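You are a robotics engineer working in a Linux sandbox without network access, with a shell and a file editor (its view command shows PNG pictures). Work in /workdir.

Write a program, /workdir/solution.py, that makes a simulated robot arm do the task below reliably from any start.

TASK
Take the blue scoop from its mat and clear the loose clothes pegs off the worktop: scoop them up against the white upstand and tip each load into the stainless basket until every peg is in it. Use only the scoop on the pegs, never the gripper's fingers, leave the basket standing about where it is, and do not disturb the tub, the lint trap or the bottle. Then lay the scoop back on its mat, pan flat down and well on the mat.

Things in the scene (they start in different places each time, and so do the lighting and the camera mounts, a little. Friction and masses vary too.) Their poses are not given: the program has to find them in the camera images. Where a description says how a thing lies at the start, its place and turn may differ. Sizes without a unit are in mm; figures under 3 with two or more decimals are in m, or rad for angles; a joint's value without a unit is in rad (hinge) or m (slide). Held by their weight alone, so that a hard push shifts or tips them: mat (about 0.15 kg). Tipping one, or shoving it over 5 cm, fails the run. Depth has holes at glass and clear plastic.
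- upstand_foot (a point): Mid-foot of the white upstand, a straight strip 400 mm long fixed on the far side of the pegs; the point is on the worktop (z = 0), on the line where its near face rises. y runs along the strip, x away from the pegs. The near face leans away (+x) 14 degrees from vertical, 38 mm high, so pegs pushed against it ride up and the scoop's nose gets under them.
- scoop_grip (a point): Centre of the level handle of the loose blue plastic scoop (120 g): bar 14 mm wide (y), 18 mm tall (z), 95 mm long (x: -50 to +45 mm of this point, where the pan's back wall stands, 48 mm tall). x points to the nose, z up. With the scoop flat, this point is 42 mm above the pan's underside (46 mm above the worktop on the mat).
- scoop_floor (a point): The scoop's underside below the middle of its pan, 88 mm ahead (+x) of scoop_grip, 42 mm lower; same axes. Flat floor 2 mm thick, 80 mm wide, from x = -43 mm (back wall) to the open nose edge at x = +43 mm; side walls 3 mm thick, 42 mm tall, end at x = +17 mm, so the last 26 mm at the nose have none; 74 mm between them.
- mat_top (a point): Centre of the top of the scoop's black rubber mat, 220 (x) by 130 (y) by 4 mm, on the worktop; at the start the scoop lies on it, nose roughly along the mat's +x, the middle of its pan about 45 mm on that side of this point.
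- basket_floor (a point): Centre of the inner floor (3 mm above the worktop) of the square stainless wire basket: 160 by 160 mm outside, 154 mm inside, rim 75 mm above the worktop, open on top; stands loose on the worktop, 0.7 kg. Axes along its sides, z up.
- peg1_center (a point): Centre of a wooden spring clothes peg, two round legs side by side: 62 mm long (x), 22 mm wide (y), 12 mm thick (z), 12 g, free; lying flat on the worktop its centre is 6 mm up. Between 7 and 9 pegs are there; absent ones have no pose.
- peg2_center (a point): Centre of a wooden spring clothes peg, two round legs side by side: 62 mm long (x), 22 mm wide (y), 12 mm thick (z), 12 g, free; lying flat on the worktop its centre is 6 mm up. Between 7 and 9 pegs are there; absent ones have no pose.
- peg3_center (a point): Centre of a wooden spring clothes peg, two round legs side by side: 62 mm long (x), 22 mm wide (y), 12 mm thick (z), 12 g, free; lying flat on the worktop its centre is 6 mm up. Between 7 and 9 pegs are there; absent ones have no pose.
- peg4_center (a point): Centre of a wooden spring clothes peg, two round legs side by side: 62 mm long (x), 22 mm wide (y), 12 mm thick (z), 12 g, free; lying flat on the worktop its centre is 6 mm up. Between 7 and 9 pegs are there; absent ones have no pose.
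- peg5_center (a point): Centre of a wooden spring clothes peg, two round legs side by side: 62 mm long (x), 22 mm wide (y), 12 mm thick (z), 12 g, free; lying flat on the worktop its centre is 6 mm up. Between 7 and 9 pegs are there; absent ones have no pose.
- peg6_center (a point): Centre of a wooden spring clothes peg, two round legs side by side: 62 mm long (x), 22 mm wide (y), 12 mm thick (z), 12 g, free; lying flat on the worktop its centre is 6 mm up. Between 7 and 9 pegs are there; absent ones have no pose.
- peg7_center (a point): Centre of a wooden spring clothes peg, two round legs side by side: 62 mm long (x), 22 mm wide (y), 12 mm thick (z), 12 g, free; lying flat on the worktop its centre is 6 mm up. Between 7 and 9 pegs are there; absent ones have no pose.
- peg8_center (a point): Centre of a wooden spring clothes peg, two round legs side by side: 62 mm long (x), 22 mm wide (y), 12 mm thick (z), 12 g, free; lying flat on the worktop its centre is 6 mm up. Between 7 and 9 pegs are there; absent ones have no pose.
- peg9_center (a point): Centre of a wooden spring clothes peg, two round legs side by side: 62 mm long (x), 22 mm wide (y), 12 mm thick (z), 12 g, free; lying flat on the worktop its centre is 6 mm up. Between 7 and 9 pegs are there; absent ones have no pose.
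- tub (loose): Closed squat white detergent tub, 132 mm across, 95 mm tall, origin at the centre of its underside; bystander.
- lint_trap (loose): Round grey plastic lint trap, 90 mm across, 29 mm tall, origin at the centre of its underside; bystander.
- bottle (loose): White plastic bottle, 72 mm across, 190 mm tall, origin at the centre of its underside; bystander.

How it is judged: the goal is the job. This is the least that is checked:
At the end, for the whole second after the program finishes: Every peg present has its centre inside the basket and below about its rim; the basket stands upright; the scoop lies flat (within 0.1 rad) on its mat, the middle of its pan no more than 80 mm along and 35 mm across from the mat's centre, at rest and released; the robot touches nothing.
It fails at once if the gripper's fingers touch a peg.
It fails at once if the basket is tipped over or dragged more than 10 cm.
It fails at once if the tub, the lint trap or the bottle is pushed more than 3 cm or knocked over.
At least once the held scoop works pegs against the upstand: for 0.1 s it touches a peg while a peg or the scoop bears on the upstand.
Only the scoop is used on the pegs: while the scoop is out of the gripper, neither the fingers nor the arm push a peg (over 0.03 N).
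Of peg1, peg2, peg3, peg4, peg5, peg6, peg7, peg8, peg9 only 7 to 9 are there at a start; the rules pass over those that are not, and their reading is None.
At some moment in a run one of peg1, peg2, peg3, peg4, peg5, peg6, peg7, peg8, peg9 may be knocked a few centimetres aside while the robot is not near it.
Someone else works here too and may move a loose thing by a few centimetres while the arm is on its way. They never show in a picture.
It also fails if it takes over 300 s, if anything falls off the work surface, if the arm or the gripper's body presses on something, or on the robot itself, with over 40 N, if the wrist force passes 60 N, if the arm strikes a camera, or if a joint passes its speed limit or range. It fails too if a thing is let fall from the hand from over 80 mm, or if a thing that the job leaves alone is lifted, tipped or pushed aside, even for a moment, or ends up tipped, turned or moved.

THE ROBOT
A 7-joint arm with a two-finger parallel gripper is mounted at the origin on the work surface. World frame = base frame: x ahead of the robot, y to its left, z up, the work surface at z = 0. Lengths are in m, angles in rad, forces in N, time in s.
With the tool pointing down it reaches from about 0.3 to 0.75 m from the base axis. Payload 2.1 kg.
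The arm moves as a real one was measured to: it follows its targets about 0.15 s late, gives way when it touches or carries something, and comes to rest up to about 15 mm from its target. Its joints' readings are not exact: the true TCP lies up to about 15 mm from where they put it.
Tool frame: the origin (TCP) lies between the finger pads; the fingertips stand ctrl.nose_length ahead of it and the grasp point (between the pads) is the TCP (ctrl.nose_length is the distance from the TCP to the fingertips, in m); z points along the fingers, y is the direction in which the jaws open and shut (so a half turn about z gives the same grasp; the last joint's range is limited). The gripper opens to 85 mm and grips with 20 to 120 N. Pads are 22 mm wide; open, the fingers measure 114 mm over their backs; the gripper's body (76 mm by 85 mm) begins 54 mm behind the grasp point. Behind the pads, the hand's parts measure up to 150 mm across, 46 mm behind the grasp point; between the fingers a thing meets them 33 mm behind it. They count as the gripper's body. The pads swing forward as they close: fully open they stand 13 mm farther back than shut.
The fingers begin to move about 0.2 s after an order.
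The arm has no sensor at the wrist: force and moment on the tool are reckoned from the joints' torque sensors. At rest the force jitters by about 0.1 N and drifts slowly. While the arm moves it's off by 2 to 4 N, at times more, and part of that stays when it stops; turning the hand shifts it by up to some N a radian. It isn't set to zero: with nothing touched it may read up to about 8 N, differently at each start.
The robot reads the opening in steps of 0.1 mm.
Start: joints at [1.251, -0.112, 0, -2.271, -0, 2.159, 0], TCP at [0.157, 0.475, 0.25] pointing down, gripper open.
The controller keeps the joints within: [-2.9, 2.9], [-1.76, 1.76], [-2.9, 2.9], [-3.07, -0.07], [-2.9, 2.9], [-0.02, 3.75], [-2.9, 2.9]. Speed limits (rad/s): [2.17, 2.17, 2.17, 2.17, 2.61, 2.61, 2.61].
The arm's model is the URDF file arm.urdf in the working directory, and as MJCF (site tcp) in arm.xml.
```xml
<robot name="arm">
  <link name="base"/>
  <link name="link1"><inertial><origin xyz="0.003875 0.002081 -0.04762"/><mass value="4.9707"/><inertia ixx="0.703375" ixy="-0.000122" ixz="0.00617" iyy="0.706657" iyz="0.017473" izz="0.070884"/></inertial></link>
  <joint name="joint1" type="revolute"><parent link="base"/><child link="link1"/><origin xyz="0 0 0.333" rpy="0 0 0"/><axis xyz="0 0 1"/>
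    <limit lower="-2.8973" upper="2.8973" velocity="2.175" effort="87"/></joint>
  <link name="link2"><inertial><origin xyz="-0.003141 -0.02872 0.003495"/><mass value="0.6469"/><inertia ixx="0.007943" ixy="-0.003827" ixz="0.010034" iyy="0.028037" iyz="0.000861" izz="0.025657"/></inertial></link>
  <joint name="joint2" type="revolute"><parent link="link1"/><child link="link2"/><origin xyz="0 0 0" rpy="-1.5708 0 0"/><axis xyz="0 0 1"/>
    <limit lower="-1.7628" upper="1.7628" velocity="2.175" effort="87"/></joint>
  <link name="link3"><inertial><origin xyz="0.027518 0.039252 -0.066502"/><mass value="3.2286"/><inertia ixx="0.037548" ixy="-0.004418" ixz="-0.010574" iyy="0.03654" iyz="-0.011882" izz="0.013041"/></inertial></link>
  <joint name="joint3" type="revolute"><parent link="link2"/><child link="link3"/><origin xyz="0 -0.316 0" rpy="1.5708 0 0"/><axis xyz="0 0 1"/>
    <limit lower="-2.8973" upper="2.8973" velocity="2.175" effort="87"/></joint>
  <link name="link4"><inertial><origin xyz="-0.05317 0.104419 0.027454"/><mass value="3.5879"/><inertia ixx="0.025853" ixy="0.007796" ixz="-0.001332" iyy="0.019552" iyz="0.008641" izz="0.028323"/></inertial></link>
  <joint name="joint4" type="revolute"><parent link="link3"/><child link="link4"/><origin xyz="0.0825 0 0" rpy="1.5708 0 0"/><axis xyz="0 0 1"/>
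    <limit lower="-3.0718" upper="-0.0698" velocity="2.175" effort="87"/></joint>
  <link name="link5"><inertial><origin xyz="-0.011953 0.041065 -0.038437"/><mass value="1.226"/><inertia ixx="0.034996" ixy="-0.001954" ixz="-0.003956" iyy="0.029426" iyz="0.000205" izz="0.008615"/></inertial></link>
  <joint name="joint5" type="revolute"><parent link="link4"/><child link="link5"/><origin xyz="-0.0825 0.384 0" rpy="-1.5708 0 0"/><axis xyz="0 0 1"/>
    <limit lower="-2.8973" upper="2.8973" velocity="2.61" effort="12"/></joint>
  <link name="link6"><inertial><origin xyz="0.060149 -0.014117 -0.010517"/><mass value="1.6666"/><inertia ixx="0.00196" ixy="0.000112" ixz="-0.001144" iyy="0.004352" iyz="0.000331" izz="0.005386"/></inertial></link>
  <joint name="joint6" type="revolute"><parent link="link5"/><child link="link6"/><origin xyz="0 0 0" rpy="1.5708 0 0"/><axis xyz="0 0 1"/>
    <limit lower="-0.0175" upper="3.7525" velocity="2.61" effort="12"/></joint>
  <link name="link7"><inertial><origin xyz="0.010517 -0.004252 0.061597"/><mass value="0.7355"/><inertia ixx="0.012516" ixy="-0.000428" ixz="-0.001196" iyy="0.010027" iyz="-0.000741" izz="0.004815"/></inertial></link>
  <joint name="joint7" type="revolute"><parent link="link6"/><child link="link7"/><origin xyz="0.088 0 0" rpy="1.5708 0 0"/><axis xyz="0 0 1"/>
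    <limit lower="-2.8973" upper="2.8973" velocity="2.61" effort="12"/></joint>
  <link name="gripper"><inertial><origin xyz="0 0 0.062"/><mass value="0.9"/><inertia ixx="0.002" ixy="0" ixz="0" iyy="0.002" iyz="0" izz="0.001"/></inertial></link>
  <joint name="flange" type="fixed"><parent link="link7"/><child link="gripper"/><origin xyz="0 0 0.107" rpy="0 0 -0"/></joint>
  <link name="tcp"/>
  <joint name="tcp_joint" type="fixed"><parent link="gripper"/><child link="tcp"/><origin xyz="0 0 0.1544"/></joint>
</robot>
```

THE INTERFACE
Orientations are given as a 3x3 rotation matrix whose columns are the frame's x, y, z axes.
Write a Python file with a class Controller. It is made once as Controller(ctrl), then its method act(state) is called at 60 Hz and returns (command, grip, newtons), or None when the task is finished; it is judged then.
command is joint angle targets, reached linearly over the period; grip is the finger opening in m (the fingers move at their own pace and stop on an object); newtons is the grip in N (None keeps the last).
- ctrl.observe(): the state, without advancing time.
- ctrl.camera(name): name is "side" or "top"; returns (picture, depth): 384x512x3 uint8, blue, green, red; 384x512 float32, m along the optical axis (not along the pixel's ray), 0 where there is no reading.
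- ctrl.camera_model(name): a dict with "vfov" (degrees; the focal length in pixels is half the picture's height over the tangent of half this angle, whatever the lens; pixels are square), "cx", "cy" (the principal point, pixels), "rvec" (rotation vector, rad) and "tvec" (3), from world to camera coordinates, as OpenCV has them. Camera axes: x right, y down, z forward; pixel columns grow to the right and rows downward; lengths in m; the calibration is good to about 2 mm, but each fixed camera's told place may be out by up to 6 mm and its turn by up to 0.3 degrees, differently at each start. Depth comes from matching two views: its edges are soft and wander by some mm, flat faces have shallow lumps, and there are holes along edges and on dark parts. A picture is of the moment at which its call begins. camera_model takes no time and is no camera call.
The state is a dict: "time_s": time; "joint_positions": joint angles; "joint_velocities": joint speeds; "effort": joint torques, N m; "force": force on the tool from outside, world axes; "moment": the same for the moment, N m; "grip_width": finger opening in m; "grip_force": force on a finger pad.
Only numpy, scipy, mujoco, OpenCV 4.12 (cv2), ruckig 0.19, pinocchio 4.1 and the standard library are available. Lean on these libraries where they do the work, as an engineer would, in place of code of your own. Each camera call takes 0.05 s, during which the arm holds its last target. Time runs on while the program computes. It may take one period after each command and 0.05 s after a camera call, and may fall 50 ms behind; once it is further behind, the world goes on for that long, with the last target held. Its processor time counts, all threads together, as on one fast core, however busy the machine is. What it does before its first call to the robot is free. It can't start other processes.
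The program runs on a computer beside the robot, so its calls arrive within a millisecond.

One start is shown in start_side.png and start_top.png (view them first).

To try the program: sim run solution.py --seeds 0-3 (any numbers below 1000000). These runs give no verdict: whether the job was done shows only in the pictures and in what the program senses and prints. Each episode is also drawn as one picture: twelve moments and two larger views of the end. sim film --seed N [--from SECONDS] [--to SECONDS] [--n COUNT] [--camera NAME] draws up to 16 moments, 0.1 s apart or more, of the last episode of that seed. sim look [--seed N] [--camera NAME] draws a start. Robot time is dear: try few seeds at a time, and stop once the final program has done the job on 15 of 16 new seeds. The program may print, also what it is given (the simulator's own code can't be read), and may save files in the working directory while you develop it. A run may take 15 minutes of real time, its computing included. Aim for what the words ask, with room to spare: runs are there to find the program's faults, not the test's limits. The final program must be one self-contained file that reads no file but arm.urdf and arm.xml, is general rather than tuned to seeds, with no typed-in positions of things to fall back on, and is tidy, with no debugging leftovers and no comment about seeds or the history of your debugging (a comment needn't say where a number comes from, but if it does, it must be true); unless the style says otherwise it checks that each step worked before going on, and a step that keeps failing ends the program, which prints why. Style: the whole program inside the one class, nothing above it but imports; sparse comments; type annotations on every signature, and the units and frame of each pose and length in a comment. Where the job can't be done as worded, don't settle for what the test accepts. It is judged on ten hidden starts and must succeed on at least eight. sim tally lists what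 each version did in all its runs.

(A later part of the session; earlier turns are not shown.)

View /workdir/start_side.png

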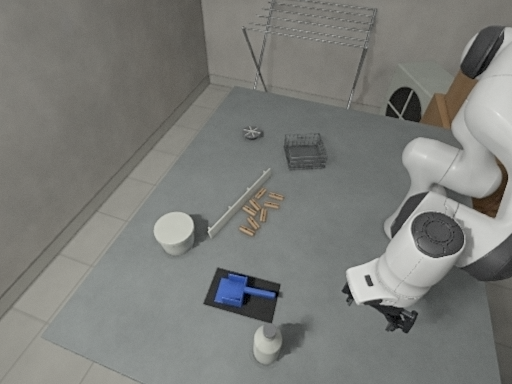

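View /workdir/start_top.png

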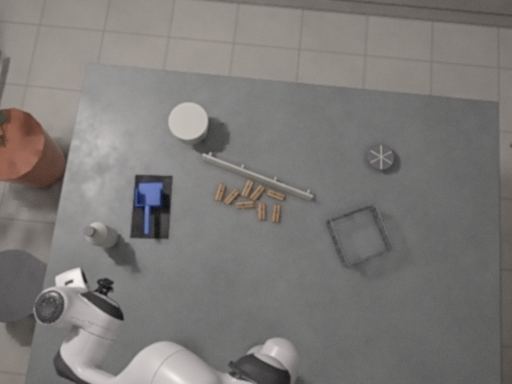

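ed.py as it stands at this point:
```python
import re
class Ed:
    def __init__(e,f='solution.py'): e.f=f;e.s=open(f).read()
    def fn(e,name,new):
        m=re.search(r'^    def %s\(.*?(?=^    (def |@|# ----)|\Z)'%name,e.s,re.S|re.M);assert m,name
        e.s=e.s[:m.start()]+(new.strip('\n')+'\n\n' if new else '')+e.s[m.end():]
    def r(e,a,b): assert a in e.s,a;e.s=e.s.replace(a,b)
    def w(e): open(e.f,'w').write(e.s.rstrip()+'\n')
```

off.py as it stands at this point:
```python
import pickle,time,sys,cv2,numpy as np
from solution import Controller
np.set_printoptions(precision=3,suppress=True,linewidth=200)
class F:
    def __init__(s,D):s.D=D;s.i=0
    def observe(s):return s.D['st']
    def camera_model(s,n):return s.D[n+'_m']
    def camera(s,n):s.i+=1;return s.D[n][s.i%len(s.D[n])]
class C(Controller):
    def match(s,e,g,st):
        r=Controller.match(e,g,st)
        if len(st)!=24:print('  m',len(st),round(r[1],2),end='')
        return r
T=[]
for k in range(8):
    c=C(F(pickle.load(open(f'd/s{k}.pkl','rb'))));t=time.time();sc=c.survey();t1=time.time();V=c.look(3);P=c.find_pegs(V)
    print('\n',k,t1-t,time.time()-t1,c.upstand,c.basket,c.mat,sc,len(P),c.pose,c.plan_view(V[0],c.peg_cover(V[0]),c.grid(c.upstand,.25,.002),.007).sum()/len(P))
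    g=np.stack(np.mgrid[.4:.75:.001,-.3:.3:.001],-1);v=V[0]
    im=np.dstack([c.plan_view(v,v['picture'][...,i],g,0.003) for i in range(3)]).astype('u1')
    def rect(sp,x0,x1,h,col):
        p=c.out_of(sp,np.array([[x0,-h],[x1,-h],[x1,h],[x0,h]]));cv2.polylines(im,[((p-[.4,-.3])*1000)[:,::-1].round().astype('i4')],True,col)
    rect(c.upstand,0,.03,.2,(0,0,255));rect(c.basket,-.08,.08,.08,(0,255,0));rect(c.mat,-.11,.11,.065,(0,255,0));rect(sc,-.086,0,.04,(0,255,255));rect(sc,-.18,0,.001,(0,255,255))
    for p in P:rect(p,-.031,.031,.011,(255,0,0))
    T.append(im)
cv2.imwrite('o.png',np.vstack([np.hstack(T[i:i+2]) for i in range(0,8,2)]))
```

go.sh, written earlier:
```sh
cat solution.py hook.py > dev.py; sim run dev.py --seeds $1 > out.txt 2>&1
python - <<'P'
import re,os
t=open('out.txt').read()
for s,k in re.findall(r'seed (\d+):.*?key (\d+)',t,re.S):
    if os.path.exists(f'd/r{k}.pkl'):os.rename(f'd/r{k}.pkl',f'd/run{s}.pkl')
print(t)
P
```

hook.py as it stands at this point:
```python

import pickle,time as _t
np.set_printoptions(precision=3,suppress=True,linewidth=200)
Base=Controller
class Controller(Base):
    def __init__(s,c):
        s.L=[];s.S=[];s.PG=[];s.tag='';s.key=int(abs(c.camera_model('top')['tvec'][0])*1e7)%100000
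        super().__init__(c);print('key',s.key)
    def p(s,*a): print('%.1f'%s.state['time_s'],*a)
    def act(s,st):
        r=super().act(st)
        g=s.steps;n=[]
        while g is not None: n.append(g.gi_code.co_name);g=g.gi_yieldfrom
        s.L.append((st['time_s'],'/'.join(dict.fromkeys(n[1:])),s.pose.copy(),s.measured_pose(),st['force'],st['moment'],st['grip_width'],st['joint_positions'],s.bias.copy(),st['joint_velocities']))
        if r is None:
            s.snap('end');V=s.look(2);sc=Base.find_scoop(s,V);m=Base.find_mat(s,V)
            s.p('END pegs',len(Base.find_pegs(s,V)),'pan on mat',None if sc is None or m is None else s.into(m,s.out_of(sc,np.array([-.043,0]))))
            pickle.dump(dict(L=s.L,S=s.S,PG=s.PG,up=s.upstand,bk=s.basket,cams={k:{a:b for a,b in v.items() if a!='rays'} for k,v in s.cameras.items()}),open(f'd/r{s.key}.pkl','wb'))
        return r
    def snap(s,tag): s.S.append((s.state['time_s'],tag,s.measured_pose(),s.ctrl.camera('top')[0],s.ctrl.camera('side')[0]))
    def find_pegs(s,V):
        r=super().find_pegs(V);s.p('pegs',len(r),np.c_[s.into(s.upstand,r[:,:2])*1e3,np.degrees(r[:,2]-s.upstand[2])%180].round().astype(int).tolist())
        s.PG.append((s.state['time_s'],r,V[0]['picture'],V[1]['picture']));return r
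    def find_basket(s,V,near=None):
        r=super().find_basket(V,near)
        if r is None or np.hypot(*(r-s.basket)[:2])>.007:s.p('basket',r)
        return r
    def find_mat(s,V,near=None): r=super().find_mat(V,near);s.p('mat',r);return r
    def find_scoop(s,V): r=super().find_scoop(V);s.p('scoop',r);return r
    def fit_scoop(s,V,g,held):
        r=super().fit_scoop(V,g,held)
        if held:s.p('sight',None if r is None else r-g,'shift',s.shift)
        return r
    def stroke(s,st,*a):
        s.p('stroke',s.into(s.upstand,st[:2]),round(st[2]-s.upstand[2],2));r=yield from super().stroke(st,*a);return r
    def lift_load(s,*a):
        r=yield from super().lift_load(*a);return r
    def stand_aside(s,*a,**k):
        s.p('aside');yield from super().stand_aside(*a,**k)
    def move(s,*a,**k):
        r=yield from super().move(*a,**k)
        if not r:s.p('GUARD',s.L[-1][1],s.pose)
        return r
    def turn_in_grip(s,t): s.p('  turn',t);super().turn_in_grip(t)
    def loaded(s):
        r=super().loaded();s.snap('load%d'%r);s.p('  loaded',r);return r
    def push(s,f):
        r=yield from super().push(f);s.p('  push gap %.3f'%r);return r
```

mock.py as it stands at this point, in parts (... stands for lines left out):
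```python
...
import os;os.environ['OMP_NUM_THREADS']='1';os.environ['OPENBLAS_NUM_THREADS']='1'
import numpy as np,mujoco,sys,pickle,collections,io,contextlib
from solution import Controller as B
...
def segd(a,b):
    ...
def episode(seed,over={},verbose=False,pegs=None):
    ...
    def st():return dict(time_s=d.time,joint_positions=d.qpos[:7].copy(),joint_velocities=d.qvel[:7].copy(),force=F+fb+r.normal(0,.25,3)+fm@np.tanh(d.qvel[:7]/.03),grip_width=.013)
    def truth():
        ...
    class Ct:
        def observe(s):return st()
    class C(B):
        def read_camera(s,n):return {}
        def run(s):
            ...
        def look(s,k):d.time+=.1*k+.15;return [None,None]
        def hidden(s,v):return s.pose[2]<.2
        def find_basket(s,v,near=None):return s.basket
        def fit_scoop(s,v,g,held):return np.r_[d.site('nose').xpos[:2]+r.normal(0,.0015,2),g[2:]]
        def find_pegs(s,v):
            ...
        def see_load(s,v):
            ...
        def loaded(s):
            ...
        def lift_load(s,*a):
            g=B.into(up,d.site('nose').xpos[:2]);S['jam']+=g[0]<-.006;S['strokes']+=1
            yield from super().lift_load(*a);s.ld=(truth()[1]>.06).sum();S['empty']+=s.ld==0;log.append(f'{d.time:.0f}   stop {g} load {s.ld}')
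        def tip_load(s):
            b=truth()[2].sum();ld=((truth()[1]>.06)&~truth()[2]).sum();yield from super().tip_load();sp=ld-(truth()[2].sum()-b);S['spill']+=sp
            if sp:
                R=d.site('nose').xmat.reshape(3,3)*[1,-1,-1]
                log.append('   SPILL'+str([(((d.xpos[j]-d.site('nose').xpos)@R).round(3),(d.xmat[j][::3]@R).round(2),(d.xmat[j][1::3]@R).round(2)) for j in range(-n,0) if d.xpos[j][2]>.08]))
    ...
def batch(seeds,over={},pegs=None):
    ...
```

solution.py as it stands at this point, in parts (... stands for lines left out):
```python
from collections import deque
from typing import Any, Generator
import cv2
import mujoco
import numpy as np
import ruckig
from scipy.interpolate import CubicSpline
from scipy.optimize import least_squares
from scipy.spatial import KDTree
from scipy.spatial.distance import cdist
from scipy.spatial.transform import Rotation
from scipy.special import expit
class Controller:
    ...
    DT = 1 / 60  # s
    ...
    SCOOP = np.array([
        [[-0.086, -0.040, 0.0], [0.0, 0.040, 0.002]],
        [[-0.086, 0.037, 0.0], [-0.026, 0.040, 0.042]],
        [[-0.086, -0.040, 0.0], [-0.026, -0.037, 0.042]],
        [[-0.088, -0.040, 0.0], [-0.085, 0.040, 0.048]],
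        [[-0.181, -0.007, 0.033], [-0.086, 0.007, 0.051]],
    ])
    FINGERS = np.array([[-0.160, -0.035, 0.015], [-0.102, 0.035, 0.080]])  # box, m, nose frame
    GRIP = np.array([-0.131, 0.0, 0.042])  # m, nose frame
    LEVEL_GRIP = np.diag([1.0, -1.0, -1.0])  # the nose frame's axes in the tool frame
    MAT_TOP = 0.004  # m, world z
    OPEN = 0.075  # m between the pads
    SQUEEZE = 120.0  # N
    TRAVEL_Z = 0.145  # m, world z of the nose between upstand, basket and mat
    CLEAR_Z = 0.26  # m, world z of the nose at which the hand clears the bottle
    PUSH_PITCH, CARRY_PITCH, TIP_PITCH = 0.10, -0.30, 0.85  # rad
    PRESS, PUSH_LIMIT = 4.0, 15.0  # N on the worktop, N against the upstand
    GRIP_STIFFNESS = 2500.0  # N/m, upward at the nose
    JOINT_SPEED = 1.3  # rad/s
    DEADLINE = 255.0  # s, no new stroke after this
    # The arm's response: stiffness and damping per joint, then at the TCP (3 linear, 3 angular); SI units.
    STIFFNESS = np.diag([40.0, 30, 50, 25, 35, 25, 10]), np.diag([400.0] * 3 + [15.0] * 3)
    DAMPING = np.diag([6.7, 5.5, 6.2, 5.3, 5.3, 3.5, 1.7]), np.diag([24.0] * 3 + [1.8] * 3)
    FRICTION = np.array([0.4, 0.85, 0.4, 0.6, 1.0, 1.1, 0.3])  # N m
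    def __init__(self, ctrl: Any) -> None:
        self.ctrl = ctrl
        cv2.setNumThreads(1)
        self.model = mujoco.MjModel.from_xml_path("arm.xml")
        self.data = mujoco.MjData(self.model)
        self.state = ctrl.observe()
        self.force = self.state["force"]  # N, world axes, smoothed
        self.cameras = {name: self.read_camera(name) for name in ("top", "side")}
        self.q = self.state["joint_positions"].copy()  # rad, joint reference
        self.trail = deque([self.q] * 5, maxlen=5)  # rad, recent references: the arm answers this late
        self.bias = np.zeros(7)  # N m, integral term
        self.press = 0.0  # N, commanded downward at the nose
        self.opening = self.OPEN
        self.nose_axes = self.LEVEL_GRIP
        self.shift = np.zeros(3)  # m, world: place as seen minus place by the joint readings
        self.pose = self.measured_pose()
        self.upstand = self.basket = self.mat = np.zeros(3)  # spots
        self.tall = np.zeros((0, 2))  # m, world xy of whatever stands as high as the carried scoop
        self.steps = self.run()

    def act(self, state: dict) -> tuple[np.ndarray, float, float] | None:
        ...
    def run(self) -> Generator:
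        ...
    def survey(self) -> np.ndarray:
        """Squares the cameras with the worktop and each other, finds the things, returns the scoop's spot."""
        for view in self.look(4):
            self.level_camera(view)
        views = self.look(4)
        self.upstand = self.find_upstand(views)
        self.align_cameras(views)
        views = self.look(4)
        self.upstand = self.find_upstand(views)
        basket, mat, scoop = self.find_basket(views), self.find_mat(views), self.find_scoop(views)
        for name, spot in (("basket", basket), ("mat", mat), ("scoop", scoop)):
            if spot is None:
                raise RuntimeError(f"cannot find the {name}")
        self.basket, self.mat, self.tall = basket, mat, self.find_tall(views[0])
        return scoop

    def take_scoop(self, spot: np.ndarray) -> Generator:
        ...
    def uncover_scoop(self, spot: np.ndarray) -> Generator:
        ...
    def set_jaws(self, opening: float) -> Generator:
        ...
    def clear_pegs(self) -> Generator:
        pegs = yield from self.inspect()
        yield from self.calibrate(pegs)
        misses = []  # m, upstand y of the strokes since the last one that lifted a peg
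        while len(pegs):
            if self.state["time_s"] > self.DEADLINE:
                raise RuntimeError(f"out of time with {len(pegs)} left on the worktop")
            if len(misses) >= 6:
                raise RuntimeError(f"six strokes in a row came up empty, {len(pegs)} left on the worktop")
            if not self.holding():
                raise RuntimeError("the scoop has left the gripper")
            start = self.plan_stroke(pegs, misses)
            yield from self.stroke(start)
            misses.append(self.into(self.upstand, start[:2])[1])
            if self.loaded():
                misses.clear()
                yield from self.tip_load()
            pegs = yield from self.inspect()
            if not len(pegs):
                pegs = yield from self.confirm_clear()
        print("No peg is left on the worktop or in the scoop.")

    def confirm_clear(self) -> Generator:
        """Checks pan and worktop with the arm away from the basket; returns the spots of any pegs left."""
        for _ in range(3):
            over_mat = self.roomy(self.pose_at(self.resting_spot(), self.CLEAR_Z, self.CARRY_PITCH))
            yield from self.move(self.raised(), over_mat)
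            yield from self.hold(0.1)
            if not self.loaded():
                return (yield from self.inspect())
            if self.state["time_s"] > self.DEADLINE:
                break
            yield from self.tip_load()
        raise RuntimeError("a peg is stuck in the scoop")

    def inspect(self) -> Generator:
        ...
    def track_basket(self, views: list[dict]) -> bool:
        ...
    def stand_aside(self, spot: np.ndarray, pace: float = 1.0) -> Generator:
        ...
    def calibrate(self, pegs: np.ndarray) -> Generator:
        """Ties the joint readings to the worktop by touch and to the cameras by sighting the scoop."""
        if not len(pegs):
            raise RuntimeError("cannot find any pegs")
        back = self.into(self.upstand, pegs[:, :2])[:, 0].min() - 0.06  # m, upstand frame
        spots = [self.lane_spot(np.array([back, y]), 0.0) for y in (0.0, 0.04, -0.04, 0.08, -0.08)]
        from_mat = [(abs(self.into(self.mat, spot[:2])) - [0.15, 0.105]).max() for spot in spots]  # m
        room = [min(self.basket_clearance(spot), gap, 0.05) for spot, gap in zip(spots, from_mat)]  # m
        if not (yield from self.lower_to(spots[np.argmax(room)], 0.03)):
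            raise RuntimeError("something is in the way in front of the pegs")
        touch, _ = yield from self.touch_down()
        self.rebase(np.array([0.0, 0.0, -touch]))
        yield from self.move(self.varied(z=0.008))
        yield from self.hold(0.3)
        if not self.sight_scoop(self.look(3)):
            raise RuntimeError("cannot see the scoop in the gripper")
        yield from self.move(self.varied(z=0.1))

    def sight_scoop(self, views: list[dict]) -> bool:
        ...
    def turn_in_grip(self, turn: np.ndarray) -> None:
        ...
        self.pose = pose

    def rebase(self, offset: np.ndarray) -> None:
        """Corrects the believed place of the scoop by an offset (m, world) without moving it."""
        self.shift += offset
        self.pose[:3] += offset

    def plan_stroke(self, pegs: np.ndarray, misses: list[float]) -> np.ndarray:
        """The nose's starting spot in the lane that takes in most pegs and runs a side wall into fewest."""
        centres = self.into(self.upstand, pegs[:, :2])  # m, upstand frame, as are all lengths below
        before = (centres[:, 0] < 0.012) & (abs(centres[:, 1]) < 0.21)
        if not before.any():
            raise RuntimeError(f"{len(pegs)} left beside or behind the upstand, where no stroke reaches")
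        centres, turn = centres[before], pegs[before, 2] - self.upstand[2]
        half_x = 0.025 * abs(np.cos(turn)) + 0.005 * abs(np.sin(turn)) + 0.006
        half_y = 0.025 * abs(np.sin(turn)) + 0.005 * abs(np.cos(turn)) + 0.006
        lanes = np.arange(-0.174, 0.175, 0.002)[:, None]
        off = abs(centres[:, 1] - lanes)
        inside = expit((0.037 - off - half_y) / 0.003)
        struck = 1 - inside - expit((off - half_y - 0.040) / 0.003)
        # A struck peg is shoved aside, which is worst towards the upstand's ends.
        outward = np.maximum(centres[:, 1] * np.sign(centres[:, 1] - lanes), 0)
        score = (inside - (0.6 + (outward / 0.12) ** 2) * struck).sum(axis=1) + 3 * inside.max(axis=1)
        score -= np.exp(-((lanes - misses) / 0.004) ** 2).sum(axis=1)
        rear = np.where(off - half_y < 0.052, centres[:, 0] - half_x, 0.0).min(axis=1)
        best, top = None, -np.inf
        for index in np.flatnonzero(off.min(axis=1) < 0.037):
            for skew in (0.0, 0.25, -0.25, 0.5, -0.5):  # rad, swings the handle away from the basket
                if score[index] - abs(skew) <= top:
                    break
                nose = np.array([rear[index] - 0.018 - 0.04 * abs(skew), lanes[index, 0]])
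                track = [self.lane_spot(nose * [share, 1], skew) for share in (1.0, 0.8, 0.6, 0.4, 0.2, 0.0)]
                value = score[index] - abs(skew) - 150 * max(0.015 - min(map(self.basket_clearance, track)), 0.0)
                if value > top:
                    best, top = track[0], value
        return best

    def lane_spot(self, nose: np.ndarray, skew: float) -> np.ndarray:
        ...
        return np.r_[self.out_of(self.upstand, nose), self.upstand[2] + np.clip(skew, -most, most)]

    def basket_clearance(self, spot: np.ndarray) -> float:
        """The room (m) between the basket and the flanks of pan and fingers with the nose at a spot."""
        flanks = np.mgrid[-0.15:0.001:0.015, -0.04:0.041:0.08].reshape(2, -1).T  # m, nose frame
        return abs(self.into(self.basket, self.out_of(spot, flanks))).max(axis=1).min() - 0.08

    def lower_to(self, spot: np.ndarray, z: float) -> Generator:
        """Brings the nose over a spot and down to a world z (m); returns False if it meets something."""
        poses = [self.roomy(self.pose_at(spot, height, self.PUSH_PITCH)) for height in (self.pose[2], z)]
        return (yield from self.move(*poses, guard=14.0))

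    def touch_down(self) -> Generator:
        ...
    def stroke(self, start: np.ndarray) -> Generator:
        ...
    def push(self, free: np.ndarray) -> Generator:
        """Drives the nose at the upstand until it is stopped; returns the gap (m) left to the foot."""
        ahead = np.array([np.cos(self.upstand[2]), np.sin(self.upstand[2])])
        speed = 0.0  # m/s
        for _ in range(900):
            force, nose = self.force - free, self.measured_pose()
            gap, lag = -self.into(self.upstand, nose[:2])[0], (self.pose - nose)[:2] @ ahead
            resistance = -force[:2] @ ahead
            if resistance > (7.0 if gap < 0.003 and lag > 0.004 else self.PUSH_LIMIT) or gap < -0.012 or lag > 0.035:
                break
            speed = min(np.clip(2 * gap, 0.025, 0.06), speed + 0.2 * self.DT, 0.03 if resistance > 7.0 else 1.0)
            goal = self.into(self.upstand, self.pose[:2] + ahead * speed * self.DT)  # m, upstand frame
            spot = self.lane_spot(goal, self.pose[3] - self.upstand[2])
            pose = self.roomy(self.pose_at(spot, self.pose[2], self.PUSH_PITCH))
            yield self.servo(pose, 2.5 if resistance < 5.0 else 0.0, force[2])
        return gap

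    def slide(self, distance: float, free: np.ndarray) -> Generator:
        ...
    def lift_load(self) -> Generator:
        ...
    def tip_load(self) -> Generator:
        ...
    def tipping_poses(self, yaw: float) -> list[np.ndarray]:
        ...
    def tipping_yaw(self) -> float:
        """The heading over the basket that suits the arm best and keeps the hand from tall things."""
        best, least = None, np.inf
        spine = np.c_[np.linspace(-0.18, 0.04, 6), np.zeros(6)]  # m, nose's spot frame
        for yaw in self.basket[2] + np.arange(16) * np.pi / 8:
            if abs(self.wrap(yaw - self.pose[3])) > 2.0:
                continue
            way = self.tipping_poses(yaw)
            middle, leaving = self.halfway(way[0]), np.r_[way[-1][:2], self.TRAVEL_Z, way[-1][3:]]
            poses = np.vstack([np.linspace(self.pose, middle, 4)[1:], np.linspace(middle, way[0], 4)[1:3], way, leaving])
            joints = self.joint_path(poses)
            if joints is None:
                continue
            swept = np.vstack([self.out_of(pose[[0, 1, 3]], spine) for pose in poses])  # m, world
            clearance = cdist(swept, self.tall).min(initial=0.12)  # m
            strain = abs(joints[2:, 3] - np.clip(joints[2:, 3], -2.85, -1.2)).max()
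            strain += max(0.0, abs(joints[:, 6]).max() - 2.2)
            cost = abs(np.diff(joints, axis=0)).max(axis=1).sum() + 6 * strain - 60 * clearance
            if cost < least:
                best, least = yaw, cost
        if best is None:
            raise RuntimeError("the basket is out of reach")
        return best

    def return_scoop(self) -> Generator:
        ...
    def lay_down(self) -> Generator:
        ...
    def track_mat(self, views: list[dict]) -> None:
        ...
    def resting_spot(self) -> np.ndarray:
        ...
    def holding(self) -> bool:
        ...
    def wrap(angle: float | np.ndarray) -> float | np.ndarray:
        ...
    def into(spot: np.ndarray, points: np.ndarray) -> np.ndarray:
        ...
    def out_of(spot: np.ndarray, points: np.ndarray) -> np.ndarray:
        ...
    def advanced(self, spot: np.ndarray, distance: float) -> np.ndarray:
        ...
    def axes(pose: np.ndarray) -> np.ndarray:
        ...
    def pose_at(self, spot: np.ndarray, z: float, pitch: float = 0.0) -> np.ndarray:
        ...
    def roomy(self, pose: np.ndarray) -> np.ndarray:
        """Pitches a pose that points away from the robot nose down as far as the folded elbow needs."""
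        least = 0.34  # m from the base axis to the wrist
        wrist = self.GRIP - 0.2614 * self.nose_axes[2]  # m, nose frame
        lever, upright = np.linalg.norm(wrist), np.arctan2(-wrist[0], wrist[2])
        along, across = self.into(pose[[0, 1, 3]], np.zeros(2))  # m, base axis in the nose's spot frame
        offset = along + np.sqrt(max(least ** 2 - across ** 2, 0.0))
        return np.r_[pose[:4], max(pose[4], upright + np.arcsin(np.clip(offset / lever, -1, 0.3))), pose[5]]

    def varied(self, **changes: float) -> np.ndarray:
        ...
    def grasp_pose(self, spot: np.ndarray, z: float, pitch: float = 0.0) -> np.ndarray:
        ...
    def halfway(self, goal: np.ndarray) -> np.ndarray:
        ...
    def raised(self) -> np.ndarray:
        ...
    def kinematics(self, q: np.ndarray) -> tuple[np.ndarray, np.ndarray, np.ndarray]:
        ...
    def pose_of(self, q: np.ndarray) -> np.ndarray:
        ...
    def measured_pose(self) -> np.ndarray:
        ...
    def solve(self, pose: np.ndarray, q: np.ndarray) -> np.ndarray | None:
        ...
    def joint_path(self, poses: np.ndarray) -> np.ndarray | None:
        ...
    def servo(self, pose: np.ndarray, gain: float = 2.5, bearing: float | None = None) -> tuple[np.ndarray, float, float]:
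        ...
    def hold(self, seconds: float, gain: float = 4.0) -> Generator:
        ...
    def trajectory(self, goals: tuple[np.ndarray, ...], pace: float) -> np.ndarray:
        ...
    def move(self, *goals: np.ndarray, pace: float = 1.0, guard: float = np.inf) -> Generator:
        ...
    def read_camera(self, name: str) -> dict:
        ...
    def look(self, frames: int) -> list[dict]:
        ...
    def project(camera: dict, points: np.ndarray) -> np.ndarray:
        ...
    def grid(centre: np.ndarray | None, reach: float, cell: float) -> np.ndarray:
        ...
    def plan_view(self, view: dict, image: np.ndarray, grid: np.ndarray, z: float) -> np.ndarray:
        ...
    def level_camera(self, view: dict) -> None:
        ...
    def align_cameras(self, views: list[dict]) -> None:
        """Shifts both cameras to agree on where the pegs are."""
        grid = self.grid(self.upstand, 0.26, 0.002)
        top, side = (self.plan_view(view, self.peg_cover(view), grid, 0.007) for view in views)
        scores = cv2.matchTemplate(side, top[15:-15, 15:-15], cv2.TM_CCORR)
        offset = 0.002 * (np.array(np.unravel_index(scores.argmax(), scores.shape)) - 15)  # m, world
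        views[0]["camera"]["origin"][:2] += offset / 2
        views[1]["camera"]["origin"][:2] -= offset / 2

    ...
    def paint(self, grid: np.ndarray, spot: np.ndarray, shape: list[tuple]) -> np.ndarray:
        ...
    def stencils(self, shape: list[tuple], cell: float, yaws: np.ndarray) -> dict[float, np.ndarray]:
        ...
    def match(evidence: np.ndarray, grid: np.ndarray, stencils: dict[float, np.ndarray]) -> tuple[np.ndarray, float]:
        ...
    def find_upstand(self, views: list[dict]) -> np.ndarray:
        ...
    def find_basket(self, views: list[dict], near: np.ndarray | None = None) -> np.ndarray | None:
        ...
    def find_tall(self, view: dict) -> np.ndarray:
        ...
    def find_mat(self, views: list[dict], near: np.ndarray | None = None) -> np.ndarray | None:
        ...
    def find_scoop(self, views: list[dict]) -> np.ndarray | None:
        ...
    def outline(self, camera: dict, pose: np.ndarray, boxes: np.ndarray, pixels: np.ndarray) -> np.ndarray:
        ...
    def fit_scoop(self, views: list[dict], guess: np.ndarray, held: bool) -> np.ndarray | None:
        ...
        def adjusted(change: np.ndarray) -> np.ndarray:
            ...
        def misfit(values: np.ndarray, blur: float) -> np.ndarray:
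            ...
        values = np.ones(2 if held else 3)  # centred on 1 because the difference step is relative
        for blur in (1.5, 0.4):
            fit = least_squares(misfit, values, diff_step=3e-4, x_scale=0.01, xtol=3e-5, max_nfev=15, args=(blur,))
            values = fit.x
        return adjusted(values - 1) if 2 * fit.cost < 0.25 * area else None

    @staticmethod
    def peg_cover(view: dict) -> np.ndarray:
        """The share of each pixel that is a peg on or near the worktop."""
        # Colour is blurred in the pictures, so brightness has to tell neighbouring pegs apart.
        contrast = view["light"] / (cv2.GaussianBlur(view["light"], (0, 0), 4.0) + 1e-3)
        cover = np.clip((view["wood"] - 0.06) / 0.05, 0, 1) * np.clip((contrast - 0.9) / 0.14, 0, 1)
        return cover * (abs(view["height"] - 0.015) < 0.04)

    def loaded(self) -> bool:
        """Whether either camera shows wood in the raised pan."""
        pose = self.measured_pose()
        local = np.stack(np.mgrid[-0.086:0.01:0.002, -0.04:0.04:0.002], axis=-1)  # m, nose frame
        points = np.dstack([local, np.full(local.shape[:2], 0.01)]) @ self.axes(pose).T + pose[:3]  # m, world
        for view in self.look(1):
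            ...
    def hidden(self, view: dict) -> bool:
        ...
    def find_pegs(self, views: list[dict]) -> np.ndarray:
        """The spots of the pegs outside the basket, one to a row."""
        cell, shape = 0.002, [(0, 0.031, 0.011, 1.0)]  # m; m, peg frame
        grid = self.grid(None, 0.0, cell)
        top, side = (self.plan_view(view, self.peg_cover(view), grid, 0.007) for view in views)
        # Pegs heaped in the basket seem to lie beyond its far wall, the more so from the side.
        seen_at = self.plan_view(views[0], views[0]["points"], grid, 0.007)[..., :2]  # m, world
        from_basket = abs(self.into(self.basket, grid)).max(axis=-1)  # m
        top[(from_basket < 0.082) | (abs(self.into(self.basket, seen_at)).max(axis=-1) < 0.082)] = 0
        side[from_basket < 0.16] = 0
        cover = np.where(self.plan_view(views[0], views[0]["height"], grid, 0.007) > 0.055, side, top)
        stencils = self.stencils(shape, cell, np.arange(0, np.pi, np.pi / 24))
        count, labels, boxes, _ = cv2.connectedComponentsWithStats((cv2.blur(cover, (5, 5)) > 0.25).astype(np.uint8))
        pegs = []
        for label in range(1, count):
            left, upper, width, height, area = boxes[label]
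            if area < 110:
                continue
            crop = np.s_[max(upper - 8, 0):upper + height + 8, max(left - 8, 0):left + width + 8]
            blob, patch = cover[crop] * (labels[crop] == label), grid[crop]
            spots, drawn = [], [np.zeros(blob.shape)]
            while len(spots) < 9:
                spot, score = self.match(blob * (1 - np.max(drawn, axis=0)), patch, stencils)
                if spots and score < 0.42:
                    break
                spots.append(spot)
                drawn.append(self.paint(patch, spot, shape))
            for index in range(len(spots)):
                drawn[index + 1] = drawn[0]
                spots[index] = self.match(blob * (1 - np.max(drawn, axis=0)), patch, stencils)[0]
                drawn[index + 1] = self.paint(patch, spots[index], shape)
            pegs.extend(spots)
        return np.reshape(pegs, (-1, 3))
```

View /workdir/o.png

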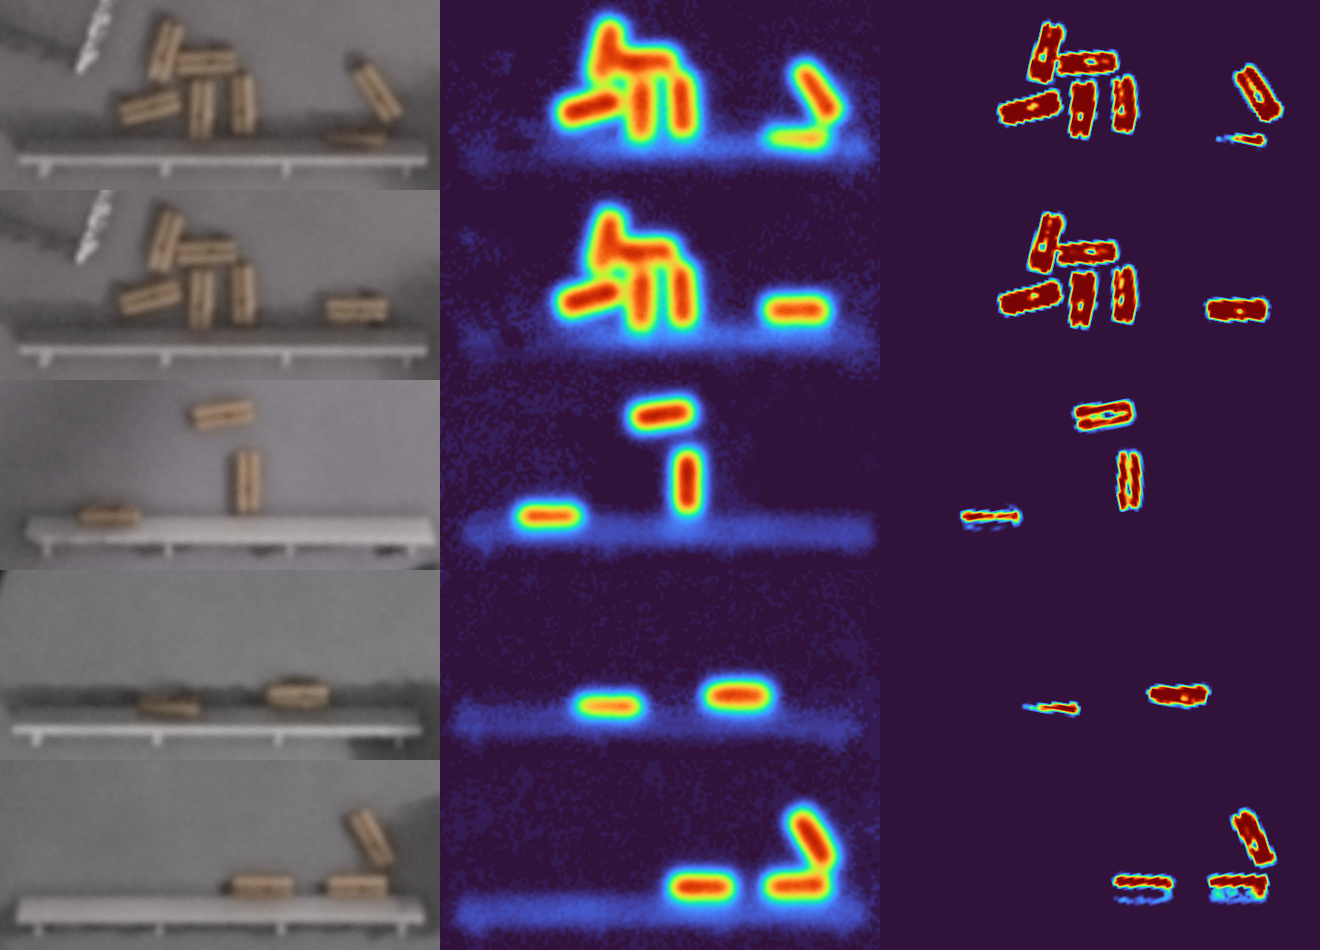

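```bash
cd /workdir; cat > e8.py <<'E'
from ed import *
e=Ed()
e.fn('peg_cover','''
    def peg_cover(view: dict) -> np.ndarray:
        """Two measures of how much of each pixel is a low-lying peg: by colour and brightness, and by colour."""
        # Colour is blurred in the pictures, so brightness has to tell neighbouring pegs apart.
        contrast = view["light"] / (cv2.GaussianBlur(view["light"], (0, 0), 4.0) + 1e-3)
        tint = np.clip((view["wood"] - 0.06) / 0.05, 0, 1) * (abs(view["height"] - 0.015) < 0.04)
        return np.dstack([tint * np.clip((contrast - 0.9) / 0.14, 0, 1), tint])
''')
e.r('''self.peg_cover(view), grid, 0.007) for view in views)
        scores''','''self.peg_cover(view)[..., 0], grid, 0.007) for view in views)
        scores''')
a=e.s.index('        cover = np.where(self.plan_view(views[0], views[0]["height"]')
e.s=e.s[:a]+'''        cover = np.where(self.plan_view(views[0], views[0]["height"], grid, 0.007)[..., None] > 0.055, side, top)
        count, labels, boxes, _ = cv2.connectedComponentsWithStats((cover[..., 1] > 0.3).astype(np.uint8))
        pegs = []
        for label in range(1, count):
            left, upper, width, height, area = boxes[label]
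            if area > 80:
                crop = np.s_[max(upper - 8, 0):upper + height + 8, max(left - 8, 0):left + width + 8]
                pegs += self.split_pegs(cover[crop] * (labels[crop] == label)[..., None], grid[crop])
        return np.reshape(pegs, (-1, 3))

    def split_pegs(self, cover: np.ndarray, grid: np.ndarray) -> list[np.ndarray]:
        """The spots of the pegs that make up one patch of peg_cover on a 2 mm grid."""
        shape = [(0, 0.031, 0.011, 1.0)]  # m, peg frame
        stencils = self.stencils(shape, 0.002, np.arange(0, np.pi, np.pi / 24))
        spots, drawn = [], np.zeros((9, *grid.shape[:2]))
        while len(spots) < 9:
            spot, score = self.match(cover[..., 0] * (1 - drawn.max(axis=0)), grid, stencils)
            if score < 0.45:
                # A peg on edge or in shadow shows by its colour alone.
                rest = 1 - cv2.dilate(drawn.max(axis=0), np.ones((5, 5)))
                spot, score = self.match(cover[..., 1] * rest, grid, stencils)
                if score < 0.22:
                    break
            drawn[len(spots)] = self.paint(grid, spot, shape)
            spots.append(spot)
        return spots
'''
e.r('''        cell, shape = 0.002, [(0, 0.031, 0.011, 1.0)]  # m; m, peg frame
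        grid = self.grid(None, 0.0, cell)
''','''        grid = self.grid(None, 0.0, 0.002)
''')
e.fn('find_tall','''
    def find_clutter(self, view: dict) -> np.ndarray:
        """World points (m) on the bystanders: things too broad to be upstand, basket or scoop, below the hand."""
        mask = ((view["height"] > 0.018) & (view["height"] < 0.205)).astype(np.uint8)
        mask = cv2.morphologyEx(mask, cv2.MORPH_OPEN, cv2.getStructuringElement(cv2.MORPH_ELLIPSE, (15, 15)))
        points = view["points"][(mask > 0) & view["valid"]][::3]
        return points[np.all(abs(points[:, :2] - [0.6, 0.0]) < [0.35, 0.7], axis=1)]
''')
e.r('self.mat, self.tall = basket, mat, self.find_tall(','self.mat, self.clutter = basket, mat, self.find_clutter(')
e.r('self.tall = np.zeros((0, 2))  # m, world xy of whatever stands as high as the carried scoop','self.clutter = np.zeros((0, 3))  # m, world points on the bystanders')
e.r('cdist(swept, self.tall)','cdist(swept, tall)')
e.r('''        best, least = None, np.inf
''','''        best, least = None, np.inf
        tall = self.clutter[self.clutter[:, 2] > 0.11, :2]  # m, world
''')
e.fn('plan_stroke','''
    def plan_stroke(self, pegs: np.ndarray, misses: list[float]) -> tuple[np.ndarray | None, bool]:
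        """The starting spot in the best open lane, if any meets a peg, and whether it takes one in whole."""
        centres = self.into(self.upstand, pegs[:, :2])  # m, upstand frame, as are all lengths below
        half_x, half_y = self.peg_reach(pegs, self.upstand[2])
        lanes = np.arange(-0.17, 0.171, 0.002)[:, None]
        off = abs(centres[:, 1] - lanes)
        inside = expit((0.037 - off - half_y) / 0.003)
        struck = 1 - inside - expit((off - half_y - 0.040) / 0.003)
        # A peg struck by a side wall jams or is shoved aside, which is worst towards the upstand's ends.
        outward = np.maximum(centres[:, 1] * np.sign(centres[:, 1] - lanes), 0)
        score = (inside - (0.6 + (outward / 0.12) ** 2) * struck).sum(axis=1) + 3 * inside.max(axis=1)
        score -= np.exp(-((lanes - misses) / 0.004) ** 2).sum(axis=1)
        rear = np.where(off - half_y < 0.052, centres[:, 0] - half_x, 0.0).min(axis=1)
        for lane in np.argsort(-score):
            if off[lane].min() > 0.03:
                continue
            track = [self.lane_spot(x, lanes[lane, 0]) for x in np.linspace(rear[lane] - 0.018, 0, 4)]
            if min(self.clearance(spot, 0.18) for spot in track) > 0.012 and self.reaches(track[0], self.PUSH_PITCH):
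                return track[0], inside[lane].max() > 0.5
        return None, False

    def plan_rake(self, pegs: np.ndarray) -> tuple[np.ndarray, float] | None:
        """A starting spot and run (m) that shove the outermost possible peg before the upstand's middle."""
        from_middle = np.linalg.norm(pegs[:, :2] - self.lane_spot(-0.06, 0.0)[:2], axis=1)  # m
        strays = [index for index in np.argsort(-from_middle) if from_middle[index] > 0.05]
        corners = np.array([[0.012, 0.04], [0.012, -0.04], [-0.065, 0.04], [-0.065, -0.04]])  # m, nose's spot frame
        # Shifts of the line off the peg, and places for its end, are m along the upstand's x.
        for index, shift, end in product(strays, (0.0, -0.015, 0.015, -0.03, 0.03, -0.04), (-0.055, -0.08, -0.105)):
            through = self.advanced(np.r_[pegs[index, :2], self.upstand[2]], shift)[:2]  # m, world
            run = self.lane_spot(end, 0.0)[:2] - through  # m, world
            line = np.r_[through, np.arctan2(run[1], run[0])]
            centres = self.into(line, pegs[:, :2])  # m, line's frame
            half_x, half_y = self.peg_reach(pegs, line[2])
            back = centres[index, 0] - half_x[index] - 0.018  # m, line's frame
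            if np.any((abs(centres[:, 0] - back) < half_x + 0.008) & (abs(centres[:, 1]) < half_y + 0.043)):
                continue
            length = np.linalg.norm(run) - back - 0.02
            track = [self.advanced(line, back + x) for x in np.linspace(0, length, 12)]
            swept = self.into(self.upstand, np.vstack([self.out_of(spot, corners) for spot in track]))
            if np.any((swept[:, 0] > -0.006) & (abs(swept[:, 1]) < 0.22)):
                continue
            if min(self.clearance(spot, 0.07) for spot in track) > 0.008 and self.reaches(track[0], self.RAKE_PITCH):
                return track[0], length
        return None

    @staticmethod
    def peg_reach(pegs: np.ndarray, yaw: float) -> tuple[np.ndarray, np.ndarray]:
        """How far (m) each peg reaches from its centre along and across a world heading."""
        along, across = abs(np.cos(pegs[:, 2] - yaw)), abs(np.sin(pegs[:, 2] - yaw))
        return 0.025 * along + 0.005 * across + 0.006, 0.025 * across + 0.005 * along + 0.006

    def reaches(self, spot: np.ndarray, pitch: float) -> bool:
        """Whether the arm can bring the nose from here down to a spot."""
        over, down = (self.roomy(self.pose_at(spot, z, pitch)) for z in (self.pose[2], 0.0))
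        return self.joint_path(np.vstack([np.linspace(self.pose, over, 6), down])) is not None
''')
e.fn('lane_spot','''
    def lane_spot(self, x: float, y: float) -> np.ndarray:
        """The spot that faces the upstand at x, y (m, upstand frame)."""
        return np.r_[self.out_of(self.upstand, np.array([x, y])), self.upstand[2]]
''')
e.fn('basket_clearance','''
    def clearance(self, spot: np.ndarray, length: float) -> float:
        """The room (m) that basket and bystanders leave round a pan-wide strip of a length (m) behind a spot."""
        strip = self.out_of(spot, np.mgrid[-length:0:13j, -0.04:0.04:5j].reshape(2, -1).T)  # m, world
        from_basket = abs(self.into(self.basket, strip)).max(axis=1).min() - 0.08
        return cdist(strip, self.clutter[:, :2]).min(initial=from_basket)
''')
e.r('''        spots = [self.lane_spot(np.array([back, y]), 0.0)''','''        spots = [self.lane_spot(back, y)''');e.r('self.basket_clearance(spot)','self.clearance(spot, 0.18)')
e.r('''            goal = self.into(self.upstand, self.pose[:2] + ahead * speed * self.DT)  # m, upstand frame
            spot = self.lane_spot(goal, self.pose[3] - self.upstand[2])
''','''            spot = self.advanced(self.pose[[0, 1, 3]], speed * self.DT)
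''')
e.r('''def lower_to(self, spot: np.ndarray, z: float)''','def lower_to(self, spot: np.ndarray, z: float, pitch: float = PUSH_PITCH)')
e.r('self.pose_at(spot, height, self.PUSH_PITCH)','self.pose_at(spot, height, pitch)')
e.r('PUSH_PITCH, CARRY_PITCH, TIP_PITCH = 0.10, -0.30, 0.85','PUSH_PITCH, CARRY_PITCH, TIP_PITCH, RAKE_PITCH = 0.10, -0.30, 0.85, 0.80')
e.r('''    def lift_load(''','''    def rake(self, start: np.ndarray, length: float) -> Generator:
        """Shoves a peg a length (m) from a spot with the scoop stood steeply, so that it needs little room."""
        if (yield from self.lower_to(start, 0.03, self.RAKE_PITCH)):
            _, free = yield from self.touch_down()
            goal = self.pose_at(self.advanced(start, length), self.pose[2], self.RAKE_PITCH)
            for pose in self.trajectory((goal,), 0.17):
                force = self.force - free
                if np.linalg.norm(force[:2]) > self.PUSH_LIMIT:
                    break
                yield self.servo(pose, bearing=force[2])
        yield from self.move(self.varied(z=self.TRAVEL_Z), pace=0.7)
        yield from self.hold(0.1)

    def lift_load(''')
e.r('''        misses = []  # m, upstand y of the strokes since the last one that lifted a peg''','''        misses = []  # m, upstand y of the passes since the last one that lifted a peg''')
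e.r('''>= 6:
                raise RuntimeError(f"six strokes''','''>= 8:
                raise RuntimeError(f"eight passes''')
e.r('''            start = self.plan_stroke(pegs, misses)
            yield from self.stroke(start)
            misses.append(self.into(self.upstand, start[:2])[1])
            if self.loaded():
                misses.clear()
                yield from self.tip_load()
''','''            yield from self.work_pegs(pegs, misses)
''')
e.r('''    def confirm_clear(''','''    def work_pegs(self, pegs: np.ndarray, misses: list[float]) -> Generator:
        """Scoops and tips one load, or rakes a peg out of a place where the flat scoop has no room."""
        before = pegs[self.into(self.upstand, pegs[:, :2])[:, 0] < 0.012]
        if not len(before):
            raise RuntimeError(f"{len(pegs)} left behind the upstand")
        start, promising = self.plan_stroke(before, misses)
        rake = None if promising and len(misses) != 4 else self.plan_rake(before)
        if rake is not None:
            misses.append(self.into(self.upstand, rake[0][:2])[1])
            yield from self.rake(*rake)
        elif start is not None:
            misses.append(self.into(self.upstand, start[:2])[1])
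            yield from self.stroke(start)
            if self.loaded():
                misses.clear()
                yield from self.tip_load()
        else:
            raise RuntimeError(f"{len(pegs)} left where the scoop cannot get at them")

    def confirm_clear(''')
e.r('''        offset = along + np.sqrt(max(least ** 2 - across ** 2, 0.0))
''','''        if abs(across) >= least or along >= 0:
            return pose
        offset = along + np.sqrt(least ** 2 - across ** 2)
''')
e.w()
e=Ed('mock.py');e.r("        def tip_load(s):","        def rake(s,*a):\n            S['rake']+=1;log.append(f'rake {B.into(up,a[0][:2])} {a[0][2]-up[2]:.2f}');yield from super().rake(*a)\n        def tip_load(s):");e.w()
e=Ed('hook.py');e.s+='''    def rake(s,st,l):
        s.p('rake',s.into(s.upstand,st[:2]),round(st[2]-s.upstand[2],2),round(l,3));yield from super().rake(st,l)
''';e.w()
E
python e8.py;  python off.py | grep -v ' m ' | cut -c100-150; python -c "
from mock import *
R=batch(range(2000,2040))
R=batch(range(1000,1012))
R=batch(range(8),pegs=[[[-.05,.23,0]],[[-.12,-.24,1]],[[-.012,-.21,1.57]],[[-.04,.2,0]],[[-.2,.1,0]],[[-.1,.25,.3]],[[-.15,.27,2]],[[-.06,.22,1]]])"; for s in 42 21; do bash go.sh $s | grep -v -E 'loaded True|key|turn|aside'; done
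```

```text
6 0.12 ] [0.689 0.288 0.225] 7 [0.198 0.598 0.207 1
 3.06 ] [ 0.496  0.387 -0.144] 9 [0.198 0.598 0.207
6 2.88 ] [0.376 0.253 2.833] 9 [0.198 0.598 0.207 1
8 2.94 ] [0.398 0.266 2.912] 10 [0.198 0.598 0.207 
 2.94 ] [ 0.671  0.342 -0.085] 7 [0.198 0.598 0.207
.88 ] [ 0.681 -0.246 -0.296] 9 [0.198 0.598 0.207 1
  3.06 ] [ 0.562 -0.437 -0.213] 8 [0.198 0.598 0.20
 0.24 ] [ 0.455 -0.265  1.818] 7 [0.198 0.598 0.207
seed 42: stopped at 123.45 s: the program stopped with an error, or used up its computing time (123.45 s, 2.05 s of it while the program computed)
  peaks (forces smoothed over 0.04 s; joint_speed as a share of its limit): {'wrist_N': 17.51, 'joint_speed': 0.58}; upsets: ['peg4 knocked at 36.6 s']
  printed:
    Traceback (most recent call last):
      File "/workdir/dev.py", line 955, in act
        r=super().act(st)
      File "/workdir/dev.py", line 76, in act
      File "/workdir/dev.py", line 87, in run
        yield from self.clear_pegs()
      File "/workdir/dev.py", line 161, in clear_pegs
        yield from self.work_pegs(pegs, misses)
      File "/workdir/dev.py", line 173, in work_pegs
        rake = None if promising and len(misses) != 4 else self.plan_rake(before)
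                                                           ~~~~~~~~~~~~~~^^^^^^^^
      File "/workdir/dev.py", line 287, in plan_rake
        for index, shift, end in product(strays, (0.0, -0.015, 0.015, -0.03, 0.03, -0.04), (-0.055, -0.08, -0.105)):
                                 ^^^^^^^
    NameError: name 'product' is not defined
    0.0 basket [ 0.488 -0.254  1.35 ]
    0.0 mat [0.456 0.414 0.18 ]
    0.0 scoop [0.384 0.397 3.454]
    6.8 scoop [0.383 0.397 3.444]
    9.5 sight [-0.002  0.001  0.     0.     0.     0.   ] shift [0. 0. 0.]
    12.8 pegs 8 [[-89, 106, 16], [-40, -14, 159], [-32, -69, 106], [-92, 12, 84], [-87, -53, 166], [-77, 67, 9], [-38, 24, 174], [-20, 93, 106]]
    20.9 sight [-0.011  0.002  0.     0.     0.     0.   ] shift [ 0.     0.    -0.002]
    22.1 stroke [-0.138  0.094] 0.0
    28.7   push gap 0.005
    30.9   push gap 0.004
    43.0 pegs 7 [[-32, -69, 106], [-87, -55, 166], [-33, -19, 174], [-78, -13, 91], [-36, 24, 1], [-45, 160, 39], [-3, 139, 91]]
    43.0 stroke [-0.091  0.16 ] 0.0
    50.9   push gap -0.001
    63.0 pegs 6 [[-32, -69, 106], [-87, -55, 166], [-45, -17, 174], [-36, 24, 1], [-78, -13, 91], [-23, 137, 91]]
    63.0 stroke [-0.052  0.138] 0.0
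    70.2   push gap -0.001
    82.1 pegs 5 [[-32, -69, 106], [-87, -55, 166], [-45, -17, 174], [-36, 24, 1], [-78, -13, 91]]
    82.1 stroke [-0.108  0.038] 0.0
    89.9   push gap -0.001
    101.5 pegs 5 [[-35, -61, 106], [-87, -55, 166], [-51, -19, 1], [-15, -43, 61], [-35, -91, 144]]
    101.5 stroke [-0.136 -0.008] 0.0
    109.0   push gap 0.030
    111.3   push gap -0.002
    123.2 pegs 2 [[-26, -82, 99], [-54, -85, 114]]
seed 42 drawn, picture: /workdir/pics/film_33_42.png
1 run

seed 21: ran (116.23 s, 2.57 s of it while the program computed)
  peaks (forces smoothed over 0.04 s; joint_speed as a share of its limit): {'wrist_N': 10.69, 'joint_speed': 0.52}; upsets: ['peg2 knocked at 44.6 s']
  printed:
    0.0 basket [0.412 0.254 1.3  ]
    0.0 mat [ 0.464 -0.242  2.88 ]
    0.0 scoop [ 0.39  -0.222 -3.272]
    7.5 scoop [ 0.39  -0.22  -3.283]
    10.2 sight [-0.    -0.001  0.     0.     0.     0.   ] shift [0. 0. 0.]
    13.4 pegs 7 [[-87, 62, 7], [-84, -60, 179], [-39, -25, 164], [-31, -79, 89], [-81, -108, 172], [-45, 21, 157], [-33, 86, 97]]
    21.6 sight [-0.017 -0.004  0.     0.     0.     0.   ] shift [ 0.     0.    -0.002]
    22.9 stroke [-0.133 -0.118] 0.0
    29.1   push gap -0.000
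    41.1 pegs 6 [[-87, 62, 7], [-86, -59, 179], [-34, -66, 37], [-37, -19, 7], [-43, 20, 157], [-33, 86, 97]]
    41.1 stroke [-0.135 -0.068] 0.0
    49.5   push gap -0.000
    61.4 pegs 4 [[-87, 62, 7], [-37, -17, 179], [-45, 21, 157], [-33, 86, 97]]
    61.4 stroke [-0.137 -0.002] 0.0
    69.5   push gap -0.000
    81.4 pegs 2 [[-87, 62, 7], [-32, 88, 97]]
    81.4 stroke [-0.137  0.058] 0.0
    89.3   push gap -0.000
    101.6 pegs 0 []
    104.8   loaded False
    104.8 pegs 0 []
    No peg is left on the worktop or in the scoop.
    107.5 sight [0.    0.013 0.    0.    0.    0.   ] shift [-0.017 -0.004 -0.002]
    107.5 mat [ 0.464 -0.242  2.88 ]
    113.7 scoop [ 0.538 -0.268 -0.264]
    113.7 mat [ 0.464 -0.242  2.88 ]
    The scoop is back on its mat.
    113.7 END pegs 0 pan on mat [-0.036  0.005]
seed 21 drawn, picture: /workdir/pics/film_34_21.png
1 run

multiprocessing.pool.RemoteTraceback: 
"""
Traceback (most recent call last):
  File "/workdir/mock.py", line 70, in episode
    with contextlib.redirect_stdout(out):a=c.act(s_)
                                           ~~~~~^^^^
  File "/workdir/solution.py", line 76, in act
    return next(self.steps, None)
  File "/workdir/mock.py", line 44, in run
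    yield from s.clear_pegs()
  File "/workdir/solution.py", line 161, in clear_pegs
    yield from self.work_pegs(pegs, misses)
  File "/workdir/solution.py", line 173, in work_pegs
    rake = None if promising and len(misses) != 4 else self.plan_rake(before)
                                                       ~~~~~~~~~~~~~~^^^^^^^^
  File "/workdir/solution.py", line 287, in plan_rake
    for index, shift, end in product(strays, (0.0, -0.015, 0.015, -0.03, 0.03, -0.04), (-0.055, -0.08, -0.105)):
                             ^^^^^^^
NameError: name 'product' is not defined
"""

The above exception was the direct cause of the following exception:

Traceback (most recent call last):
  File "<string>", line 3, in <module>
    R=batch(range(2000,2040))
  File "/workdir/mock.py", line 94, in batch
    with mp.Pool(4) as p:R=p.starmap(episode,[(s,over,False,None if pegs is None else pegs[s]) for s in seeds],1)
                           ~~~~~~~~~^^^^^^^^^^^^^^^^^^^^^^^^^^^^^^^^^^^^^^^^^^^^^^^^^^^^^^^^^^^^^^^^^^^^^^^^^^^^^
NameError: name 'product' is not defined
```

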